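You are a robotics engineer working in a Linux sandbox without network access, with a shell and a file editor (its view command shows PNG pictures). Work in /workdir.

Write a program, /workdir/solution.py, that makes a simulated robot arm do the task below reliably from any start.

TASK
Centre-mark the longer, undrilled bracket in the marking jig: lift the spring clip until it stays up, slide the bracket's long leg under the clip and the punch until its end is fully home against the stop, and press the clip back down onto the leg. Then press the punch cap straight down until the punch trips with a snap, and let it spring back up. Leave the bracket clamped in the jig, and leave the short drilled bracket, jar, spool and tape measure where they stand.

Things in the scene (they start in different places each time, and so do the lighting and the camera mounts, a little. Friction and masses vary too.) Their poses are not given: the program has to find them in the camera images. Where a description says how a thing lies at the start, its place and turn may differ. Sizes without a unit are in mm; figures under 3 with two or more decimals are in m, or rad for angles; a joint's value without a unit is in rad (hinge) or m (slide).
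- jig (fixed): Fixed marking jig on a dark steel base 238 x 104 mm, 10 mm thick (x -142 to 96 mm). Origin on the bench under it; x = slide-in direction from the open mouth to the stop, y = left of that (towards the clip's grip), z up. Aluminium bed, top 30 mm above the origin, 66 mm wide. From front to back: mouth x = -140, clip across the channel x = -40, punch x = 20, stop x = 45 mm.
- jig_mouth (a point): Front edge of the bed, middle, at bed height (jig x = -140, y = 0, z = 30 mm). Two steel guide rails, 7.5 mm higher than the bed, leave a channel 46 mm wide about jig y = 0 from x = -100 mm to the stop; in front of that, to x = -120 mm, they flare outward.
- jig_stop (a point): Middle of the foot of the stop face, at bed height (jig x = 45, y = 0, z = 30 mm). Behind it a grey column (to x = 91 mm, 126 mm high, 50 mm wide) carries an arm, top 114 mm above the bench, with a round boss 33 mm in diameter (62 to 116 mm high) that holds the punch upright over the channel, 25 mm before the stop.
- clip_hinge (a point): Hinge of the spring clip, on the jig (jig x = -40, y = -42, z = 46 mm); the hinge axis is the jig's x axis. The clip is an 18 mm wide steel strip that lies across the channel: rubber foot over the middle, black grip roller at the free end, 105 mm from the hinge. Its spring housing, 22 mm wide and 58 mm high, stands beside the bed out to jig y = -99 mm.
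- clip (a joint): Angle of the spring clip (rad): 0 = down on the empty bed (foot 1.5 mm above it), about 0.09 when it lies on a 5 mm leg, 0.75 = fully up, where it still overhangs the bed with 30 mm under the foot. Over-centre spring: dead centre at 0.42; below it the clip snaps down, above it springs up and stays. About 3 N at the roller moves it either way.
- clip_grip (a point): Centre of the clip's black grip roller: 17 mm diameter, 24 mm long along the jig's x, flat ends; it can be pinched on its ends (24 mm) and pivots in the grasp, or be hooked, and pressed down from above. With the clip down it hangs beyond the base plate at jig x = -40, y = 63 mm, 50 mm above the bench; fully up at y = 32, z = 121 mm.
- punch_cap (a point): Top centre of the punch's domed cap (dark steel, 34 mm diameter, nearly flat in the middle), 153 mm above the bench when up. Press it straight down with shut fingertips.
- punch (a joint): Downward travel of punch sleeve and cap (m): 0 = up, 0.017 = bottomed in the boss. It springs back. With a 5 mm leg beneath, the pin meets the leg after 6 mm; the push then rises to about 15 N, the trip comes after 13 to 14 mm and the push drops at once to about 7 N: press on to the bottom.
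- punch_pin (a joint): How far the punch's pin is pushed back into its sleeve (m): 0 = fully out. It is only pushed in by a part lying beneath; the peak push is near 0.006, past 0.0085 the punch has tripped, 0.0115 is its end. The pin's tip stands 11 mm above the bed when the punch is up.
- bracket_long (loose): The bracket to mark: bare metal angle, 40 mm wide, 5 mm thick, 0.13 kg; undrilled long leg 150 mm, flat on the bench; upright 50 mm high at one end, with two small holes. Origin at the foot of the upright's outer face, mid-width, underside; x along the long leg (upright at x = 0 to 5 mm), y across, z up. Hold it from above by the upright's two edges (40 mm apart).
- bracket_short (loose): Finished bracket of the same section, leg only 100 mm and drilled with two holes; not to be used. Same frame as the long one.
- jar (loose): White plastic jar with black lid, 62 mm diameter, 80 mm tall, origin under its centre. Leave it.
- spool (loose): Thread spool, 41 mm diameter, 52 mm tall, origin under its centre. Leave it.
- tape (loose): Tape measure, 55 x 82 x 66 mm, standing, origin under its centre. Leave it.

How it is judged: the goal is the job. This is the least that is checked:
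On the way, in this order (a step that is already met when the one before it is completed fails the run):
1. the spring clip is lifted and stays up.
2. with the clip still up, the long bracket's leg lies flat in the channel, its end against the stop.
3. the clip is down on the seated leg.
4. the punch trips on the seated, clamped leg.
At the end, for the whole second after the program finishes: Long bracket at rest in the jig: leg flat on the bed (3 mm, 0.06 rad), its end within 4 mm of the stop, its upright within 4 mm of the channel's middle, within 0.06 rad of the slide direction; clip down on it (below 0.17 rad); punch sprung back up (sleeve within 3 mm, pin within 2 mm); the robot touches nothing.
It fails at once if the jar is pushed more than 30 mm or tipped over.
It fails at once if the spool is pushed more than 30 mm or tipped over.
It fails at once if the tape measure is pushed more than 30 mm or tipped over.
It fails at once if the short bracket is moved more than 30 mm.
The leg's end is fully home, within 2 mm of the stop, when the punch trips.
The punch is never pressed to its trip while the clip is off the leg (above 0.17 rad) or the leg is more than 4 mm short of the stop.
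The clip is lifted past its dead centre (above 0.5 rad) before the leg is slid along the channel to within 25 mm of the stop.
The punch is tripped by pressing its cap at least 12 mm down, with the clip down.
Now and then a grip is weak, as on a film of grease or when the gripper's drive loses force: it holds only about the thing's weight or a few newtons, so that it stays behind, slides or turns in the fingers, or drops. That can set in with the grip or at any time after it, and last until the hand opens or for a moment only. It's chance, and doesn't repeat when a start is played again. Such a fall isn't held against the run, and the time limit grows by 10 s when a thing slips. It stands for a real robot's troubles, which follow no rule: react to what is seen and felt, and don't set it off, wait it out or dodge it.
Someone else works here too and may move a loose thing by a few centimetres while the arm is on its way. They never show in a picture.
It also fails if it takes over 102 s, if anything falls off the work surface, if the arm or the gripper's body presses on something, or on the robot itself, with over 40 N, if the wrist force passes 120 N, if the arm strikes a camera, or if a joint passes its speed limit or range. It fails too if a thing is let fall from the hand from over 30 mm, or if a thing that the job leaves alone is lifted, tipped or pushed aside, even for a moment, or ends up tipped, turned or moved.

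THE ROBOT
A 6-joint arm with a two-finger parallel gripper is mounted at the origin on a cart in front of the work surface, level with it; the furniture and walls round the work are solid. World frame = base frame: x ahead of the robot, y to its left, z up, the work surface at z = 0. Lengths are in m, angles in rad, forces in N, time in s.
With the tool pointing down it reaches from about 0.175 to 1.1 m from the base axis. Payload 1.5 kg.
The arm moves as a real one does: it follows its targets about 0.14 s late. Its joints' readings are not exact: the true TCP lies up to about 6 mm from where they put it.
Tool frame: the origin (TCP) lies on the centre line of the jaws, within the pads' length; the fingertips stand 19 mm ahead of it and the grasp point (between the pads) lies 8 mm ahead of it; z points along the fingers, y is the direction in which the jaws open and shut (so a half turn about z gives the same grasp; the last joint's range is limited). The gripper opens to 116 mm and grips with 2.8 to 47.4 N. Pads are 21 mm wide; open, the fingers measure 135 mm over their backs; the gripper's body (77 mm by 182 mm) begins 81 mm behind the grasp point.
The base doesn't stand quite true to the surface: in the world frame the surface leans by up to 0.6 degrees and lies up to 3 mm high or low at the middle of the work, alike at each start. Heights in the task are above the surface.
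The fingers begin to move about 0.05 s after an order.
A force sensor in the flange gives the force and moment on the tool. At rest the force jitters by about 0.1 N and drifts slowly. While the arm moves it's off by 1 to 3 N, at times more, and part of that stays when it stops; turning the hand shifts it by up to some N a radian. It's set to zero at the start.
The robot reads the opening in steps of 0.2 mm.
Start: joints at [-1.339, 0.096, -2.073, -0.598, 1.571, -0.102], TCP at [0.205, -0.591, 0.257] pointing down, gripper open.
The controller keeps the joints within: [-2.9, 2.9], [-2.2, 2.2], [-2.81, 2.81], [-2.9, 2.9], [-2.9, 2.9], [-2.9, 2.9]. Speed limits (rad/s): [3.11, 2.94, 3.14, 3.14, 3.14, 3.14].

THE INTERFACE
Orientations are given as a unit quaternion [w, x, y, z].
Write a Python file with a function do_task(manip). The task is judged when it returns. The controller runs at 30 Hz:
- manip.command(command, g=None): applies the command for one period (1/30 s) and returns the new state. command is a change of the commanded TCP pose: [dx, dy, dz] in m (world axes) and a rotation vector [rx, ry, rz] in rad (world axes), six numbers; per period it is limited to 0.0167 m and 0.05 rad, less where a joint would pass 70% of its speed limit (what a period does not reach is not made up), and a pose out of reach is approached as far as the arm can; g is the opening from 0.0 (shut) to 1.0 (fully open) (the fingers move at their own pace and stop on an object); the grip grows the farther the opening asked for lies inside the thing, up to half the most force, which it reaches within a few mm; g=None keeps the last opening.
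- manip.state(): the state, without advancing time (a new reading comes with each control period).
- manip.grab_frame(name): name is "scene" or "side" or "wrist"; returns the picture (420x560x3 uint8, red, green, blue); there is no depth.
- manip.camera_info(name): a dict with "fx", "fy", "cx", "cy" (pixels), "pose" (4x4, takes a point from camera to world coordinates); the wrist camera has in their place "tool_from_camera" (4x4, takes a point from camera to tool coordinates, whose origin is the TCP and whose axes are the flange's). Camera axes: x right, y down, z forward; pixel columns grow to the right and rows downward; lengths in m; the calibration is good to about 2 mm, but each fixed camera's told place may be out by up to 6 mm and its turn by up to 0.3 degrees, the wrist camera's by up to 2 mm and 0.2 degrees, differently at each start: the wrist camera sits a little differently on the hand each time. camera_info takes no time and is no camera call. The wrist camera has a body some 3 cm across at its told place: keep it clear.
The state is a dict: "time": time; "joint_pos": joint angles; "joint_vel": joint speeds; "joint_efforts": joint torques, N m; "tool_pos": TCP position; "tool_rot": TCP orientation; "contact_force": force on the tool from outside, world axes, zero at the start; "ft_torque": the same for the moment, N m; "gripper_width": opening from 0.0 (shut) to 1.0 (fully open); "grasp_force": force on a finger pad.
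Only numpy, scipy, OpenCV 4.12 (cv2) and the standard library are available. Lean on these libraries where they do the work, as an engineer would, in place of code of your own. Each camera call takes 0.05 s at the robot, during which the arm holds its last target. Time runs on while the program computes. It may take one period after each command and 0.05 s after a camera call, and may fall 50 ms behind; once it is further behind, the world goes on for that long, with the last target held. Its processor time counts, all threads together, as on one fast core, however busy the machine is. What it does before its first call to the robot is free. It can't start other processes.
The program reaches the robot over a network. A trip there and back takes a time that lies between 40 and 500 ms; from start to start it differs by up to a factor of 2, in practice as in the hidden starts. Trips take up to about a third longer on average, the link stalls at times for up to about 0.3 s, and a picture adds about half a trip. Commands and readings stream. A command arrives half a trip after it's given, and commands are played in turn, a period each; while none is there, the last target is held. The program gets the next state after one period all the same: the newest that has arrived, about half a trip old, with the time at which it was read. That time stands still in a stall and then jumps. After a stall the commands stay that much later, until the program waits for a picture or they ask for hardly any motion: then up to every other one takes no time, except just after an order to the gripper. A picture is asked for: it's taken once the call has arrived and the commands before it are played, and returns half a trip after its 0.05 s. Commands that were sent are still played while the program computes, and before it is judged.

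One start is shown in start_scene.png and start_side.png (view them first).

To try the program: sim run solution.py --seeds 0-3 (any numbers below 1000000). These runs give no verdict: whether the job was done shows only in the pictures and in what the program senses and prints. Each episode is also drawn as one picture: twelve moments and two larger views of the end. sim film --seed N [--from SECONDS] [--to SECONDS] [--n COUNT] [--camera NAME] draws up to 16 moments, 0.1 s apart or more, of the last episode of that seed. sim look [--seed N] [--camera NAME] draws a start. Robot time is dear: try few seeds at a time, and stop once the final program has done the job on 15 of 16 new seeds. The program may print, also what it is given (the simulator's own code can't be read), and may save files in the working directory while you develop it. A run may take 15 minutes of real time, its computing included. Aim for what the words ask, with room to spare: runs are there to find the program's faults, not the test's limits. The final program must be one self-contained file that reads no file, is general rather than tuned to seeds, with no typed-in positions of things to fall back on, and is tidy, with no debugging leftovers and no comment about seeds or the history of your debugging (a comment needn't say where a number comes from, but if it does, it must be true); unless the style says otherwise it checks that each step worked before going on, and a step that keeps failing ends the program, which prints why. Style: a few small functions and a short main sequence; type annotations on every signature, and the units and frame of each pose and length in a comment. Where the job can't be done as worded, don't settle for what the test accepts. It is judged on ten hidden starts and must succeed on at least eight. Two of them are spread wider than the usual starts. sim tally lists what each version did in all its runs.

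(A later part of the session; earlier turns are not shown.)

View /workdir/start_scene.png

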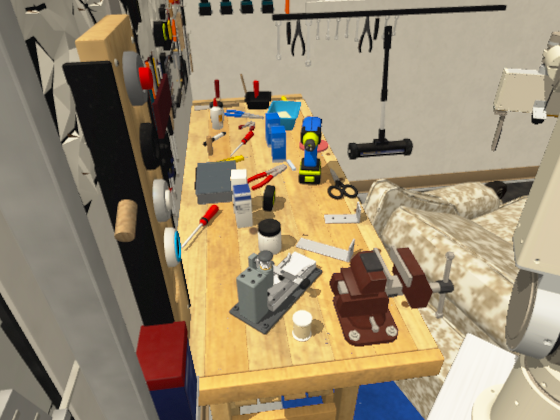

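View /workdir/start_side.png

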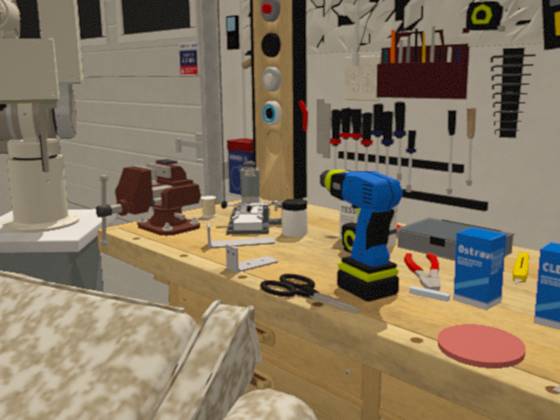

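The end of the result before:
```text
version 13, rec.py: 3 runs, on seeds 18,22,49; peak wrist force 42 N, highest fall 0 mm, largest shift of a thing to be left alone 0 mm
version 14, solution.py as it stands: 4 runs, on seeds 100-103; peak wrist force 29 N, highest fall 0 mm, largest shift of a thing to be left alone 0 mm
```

```bash
cd /workdir && sim run solution.py --seeds 104-107; sim tally | tail -1
```

```text
seed 104: ran (61.82 s, 1.82 s of it while the program computed)
  peaks (forces smoothed over 0.04 s; joint_speed as a share of its limit): {'wrist_N': 23.83, 'joint_speed': 0.41}
  printed:
    lift the clip
    load the bracket
    close the clip
    punch
    done: the bracket is marked and left clamped
seed 105: ran (69.55 s, 3.36 s of it while the program computed)
  peaks (forces smoothed over 0.04 s; joint_speed as a share of its limit): {'wrist_N': 25.02, 'joint_speed': 0.46}; upsets: ['bracket_long was moved 29 mm at 16.8 s']
  printed:
    lift the clip
    load the bracket
      the bracket is no longer where it was
    load the bracket
    close the clip
    punch
    done: the bracket is marked and left clamped
seed 106: ran (60.58 s, 1.68 s of it while the program computed)
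  peaks (forces smoothed over 0.04 s; joint_speed as a share of its limit): {'wrist_N': 24.98, 'joint_speed': 0.4}
  printed:
    lift the clip
    load the bracket
    close the clip
    punch
    done: the bracket is marked and left clamped
seed 107: ran (62.93 s, 2.25 s of it while the program computed)
  peaks (forces smoothed over 0.04 s; joint_speed as a share of its limit): {'wrist_N': 26.65, 'joint_speed': 0.41}
  printed:
    lift the clip
    load the bracket
    close the clip
    punch
    done: the bracket is marked and left clamped
seed 104 drawn, picture: /workdir/pics/film_31_104.png
seed 105 drawn, picture: /workdir/pics/film_31_105.png
seed 106 drawn, picture: /workdir/pics/film_31_106.png
seed 107 drawn, picture: /workdir/pics/film_31_107.png
4 run
version 14, solution.py as it stands: 8 runs, on seeds 100-107; peak wrist force 29 N, highest fall 0 mm, largest shift of a thing to be left alone 0 mm
```

```bash
cd /workdir && cat > ends.py <<'E'
import sys,glob,cv2,numpy as np
I=[cv2.imread(sorted(glob.glob('pics/film_*_%s.png'%s))[-1])[675:] for s in sys.argv[1:]]
cv2.imwrite('e.png',np.vstack(I))
E
python3 ends.py 104 105 106 107
```

View /workdir/e.png

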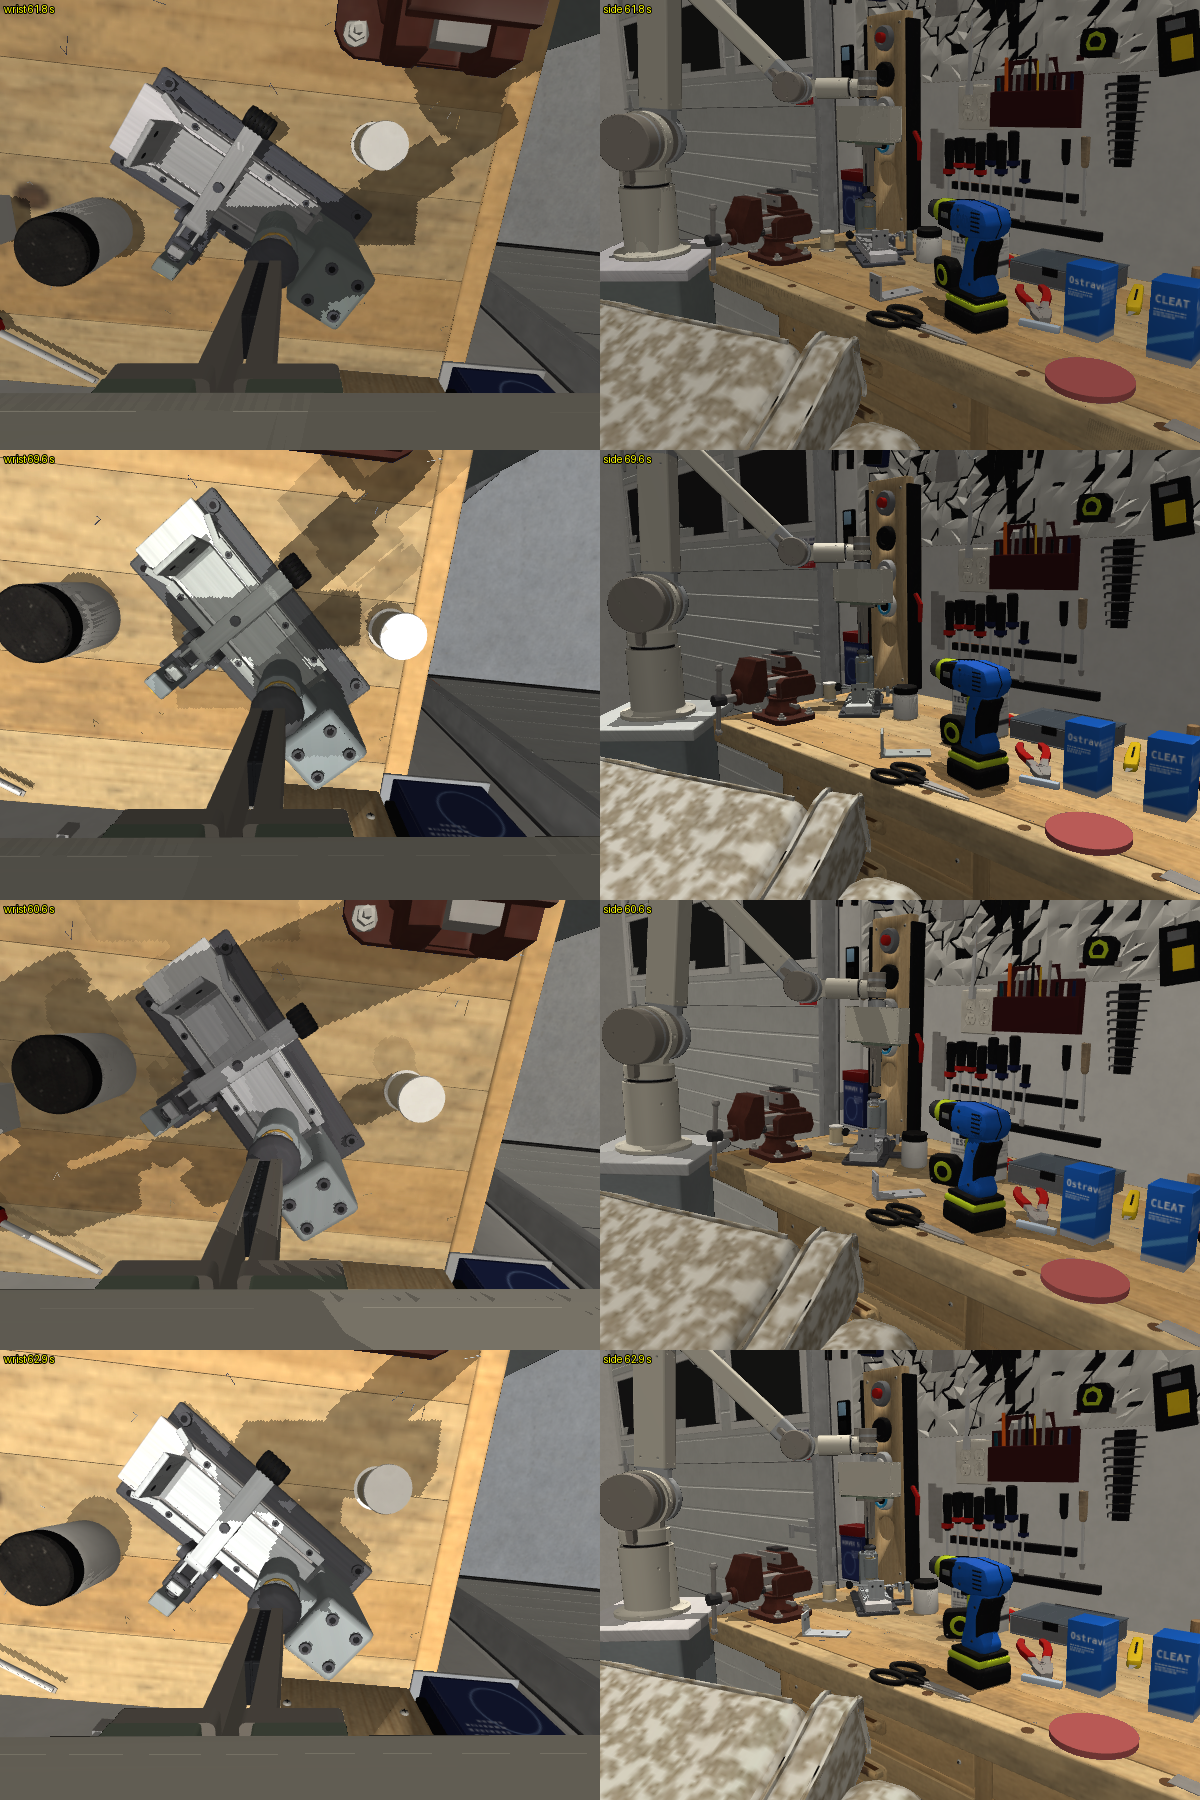

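```bash
cd /workdir && sim run solution.py --seeds 108-111; sim tally | tail -1; python3 ends.py 108 109 110 111
```

View /workdir/e.png

```text
seed 108: ran (63.05 s, 2.48 s of it while the program computed)
  peaks (forces smoothed over 0.04 s; joint_speed as a share of its limit): {'wrist_N': 26.43, 'joint_speed': 0.41}; upsets: ['bracket_long was moved 27 mm at 17.3 s']
  printed:
    lift the clip
    load the bracket
      the leg does not reach the stop
    close the clip
    punch
    done: the bracket is marked and left clamped
seed 109: ran (60.31 s, 1.08 s of it while the program computed)
  peaks (forces smoothed over 0.04 s; joint_speed as a share of its limit): {'wrist_N': 28.96, 'joint_speed': 0.43}
  printed:
    lift the clip
    load the bracket
    close the clip
    punch
    done: the bracket is marked and left clamped
seed 110: ran (65.73 s, 1.8 s of it while the program computed)
  peaks (forces smoothed over 0.04 s; joint_speed as a share of its limit): {'wrist_N': 26.66, 'joint_speed': 0.4}
  printed:
    lift the clip
    load the bracket
      the grip is weak: gripping it anew
    close the clip
    punch
    done: the bracket is marked and left clamped
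seed 111: ran (62.19 s, 2.46 s of it while the program computed)
  peaks (forces smoothed over 0.04 s; joint_speed as a share of its limit): {'wrist_N': 26.1, 'joint_speed': 0.41}
  printed:
    lift the clip
    load the bracket
    close the clip
    punch
    done: the bracket is marked and left clamped
seed 108 drawn, picture: /workdir/pics/film_35_108.png
seed 109 drawn, picture: /workdir/pics/film_35_109.png
seed 110 drawn, picture: /workdir/pics/film_35_110.png
seed 111 drawn, picture: /workdir/pics/film_35_111.png
4 run
version 14, solution.py as it stands: 12 runs, on seeds 100-111; peak wrist force 29 N, highest fall 1 mm, largest shift of a thing to be left alone 0 mm
```

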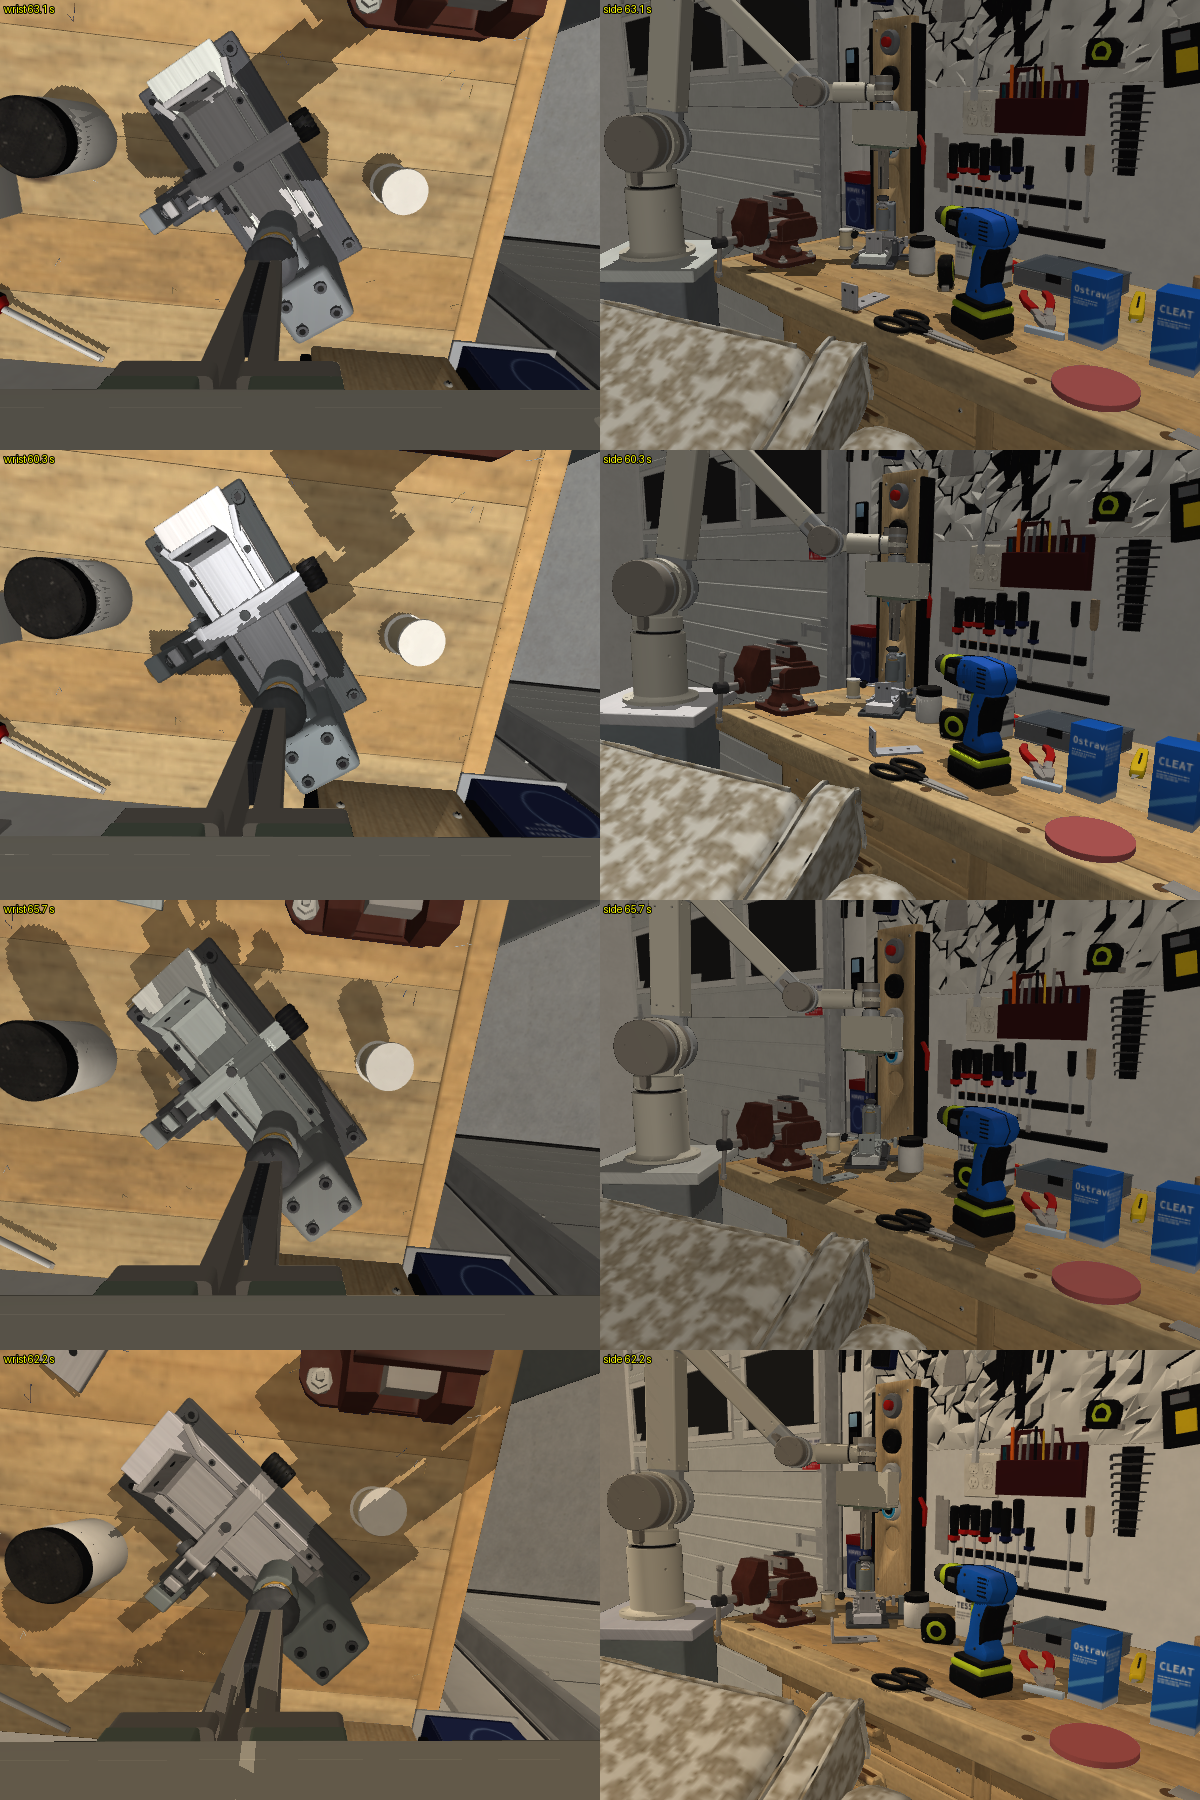

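```bash
cd /workdir && sim film --seed 108 --from 33 --to 42 --n 16 --camera wrist
```

```text
picture: /workdir/pics/part_4_108.png
```

View /workdir/pics/part_4_108.png

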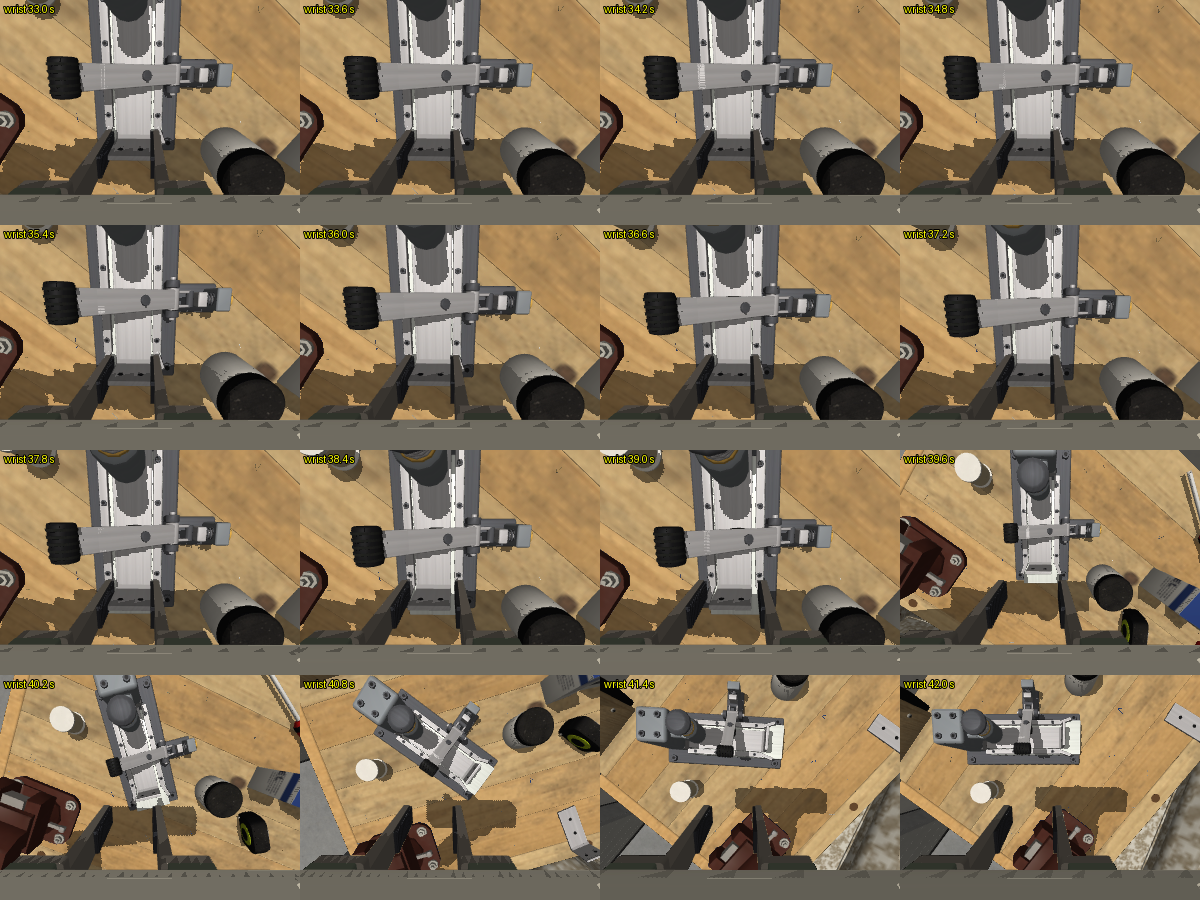

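```bash
cd /workdir && sim run solution.py --seeds 112-115; sim tally | tail -1; python3 ends.py 112 113 114 115
```

View /workdir/e.png

```text
seed 112: ran (59.81 s, 1.89 s of it while the program computed)
  peaks (forces smoothed over 0.04 s; joint_speed as a share of its limit): {'wrist_N': 21.69, 'joint_speed': 0.43}
  printed:
    lift the clip
    load the bracket
    close the clip
    punch
    done: the bracket is marked and left clamped
seed 113: ran (60.68 s, 1.94 s of it while the program computed)
  peaks (forces smoothed over 0.04 s; joint_speed as a share of its limit): {'wrist_N': 24.26, 'joint_speed': 0.4}
  printed:
    lift the clip
    load the bracket
    close the clip
    punch
    done: the bracket is marked and left clamped
seed 114: ran (61.58 s, 2.33 s of it while the program computed)
  peaks (forces smoothed over 0.04 s; joint_speed as a share of its limit): {'wrist_N': 27.14, 'joint_speed': 0.41}
  printed:
    lift the clip
    load the bracket
    close the clip
    punch
    done: the bracket is marked and left clamped
seed 115: ran (61.64 s, 1.39 s of it while the program computed)
  peaks (forces smoothed over 0.04 s; joint_speed as a share of its limit): {'wrist_N': 20.98, 'joint_speed': 0.41}
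  printed:
    lift the clip
    load the bracket
    close the clip
    punch
    done: the bracket is marked and left clamped
seed 112 drawn, picture: /workdir/pics/film_39_112.png
seed 113 drawn, picture: /workdir/pics/film_39_113.png
seed 114 drawn, picture: /workdir/pics/film_39_114.png
seed 115 drawn, picture: /workdir/pics/film_39_115.png
4 run
version 14, solution.py as it stands: 16 runs, on seeds 100-115; peak wrist force 29 N, highest fall 1 mm, largest shift of a thing to be left alone 0 mm
```

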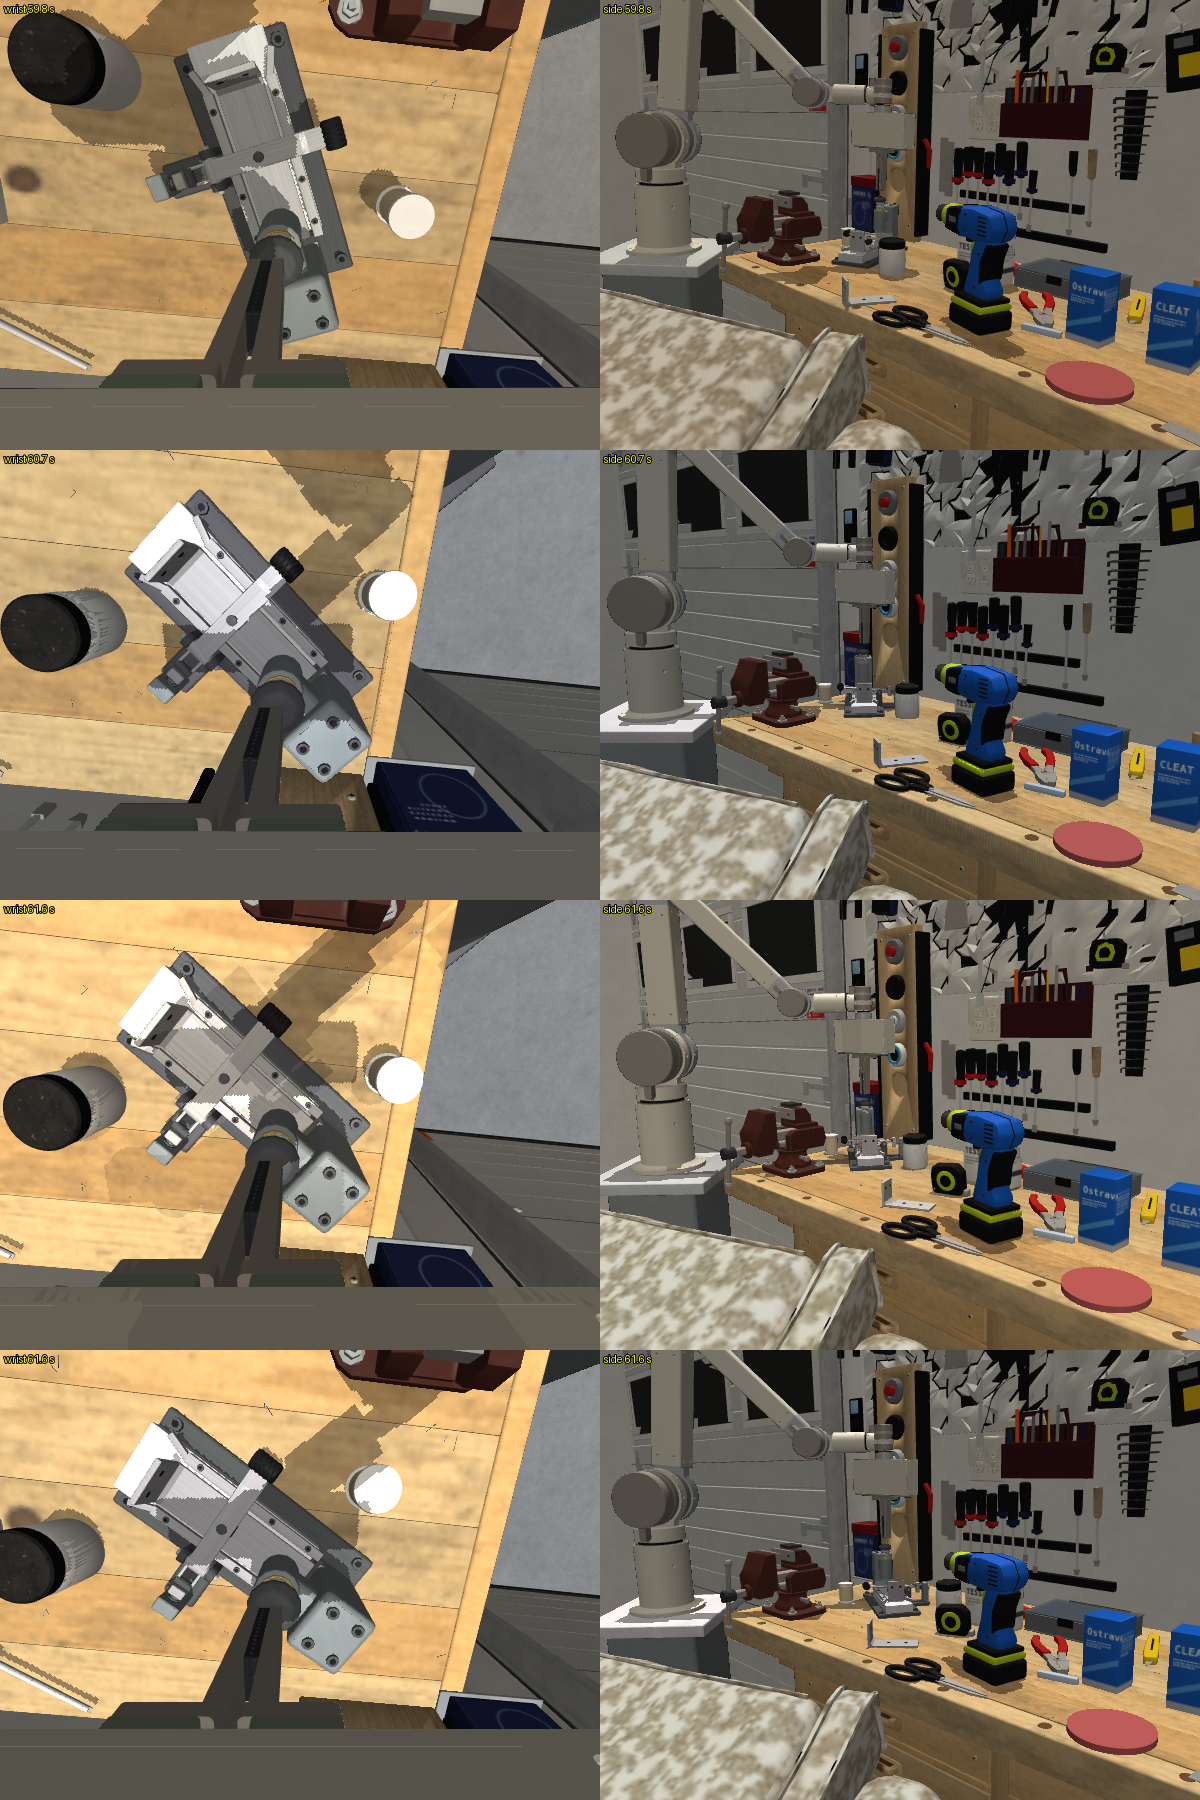

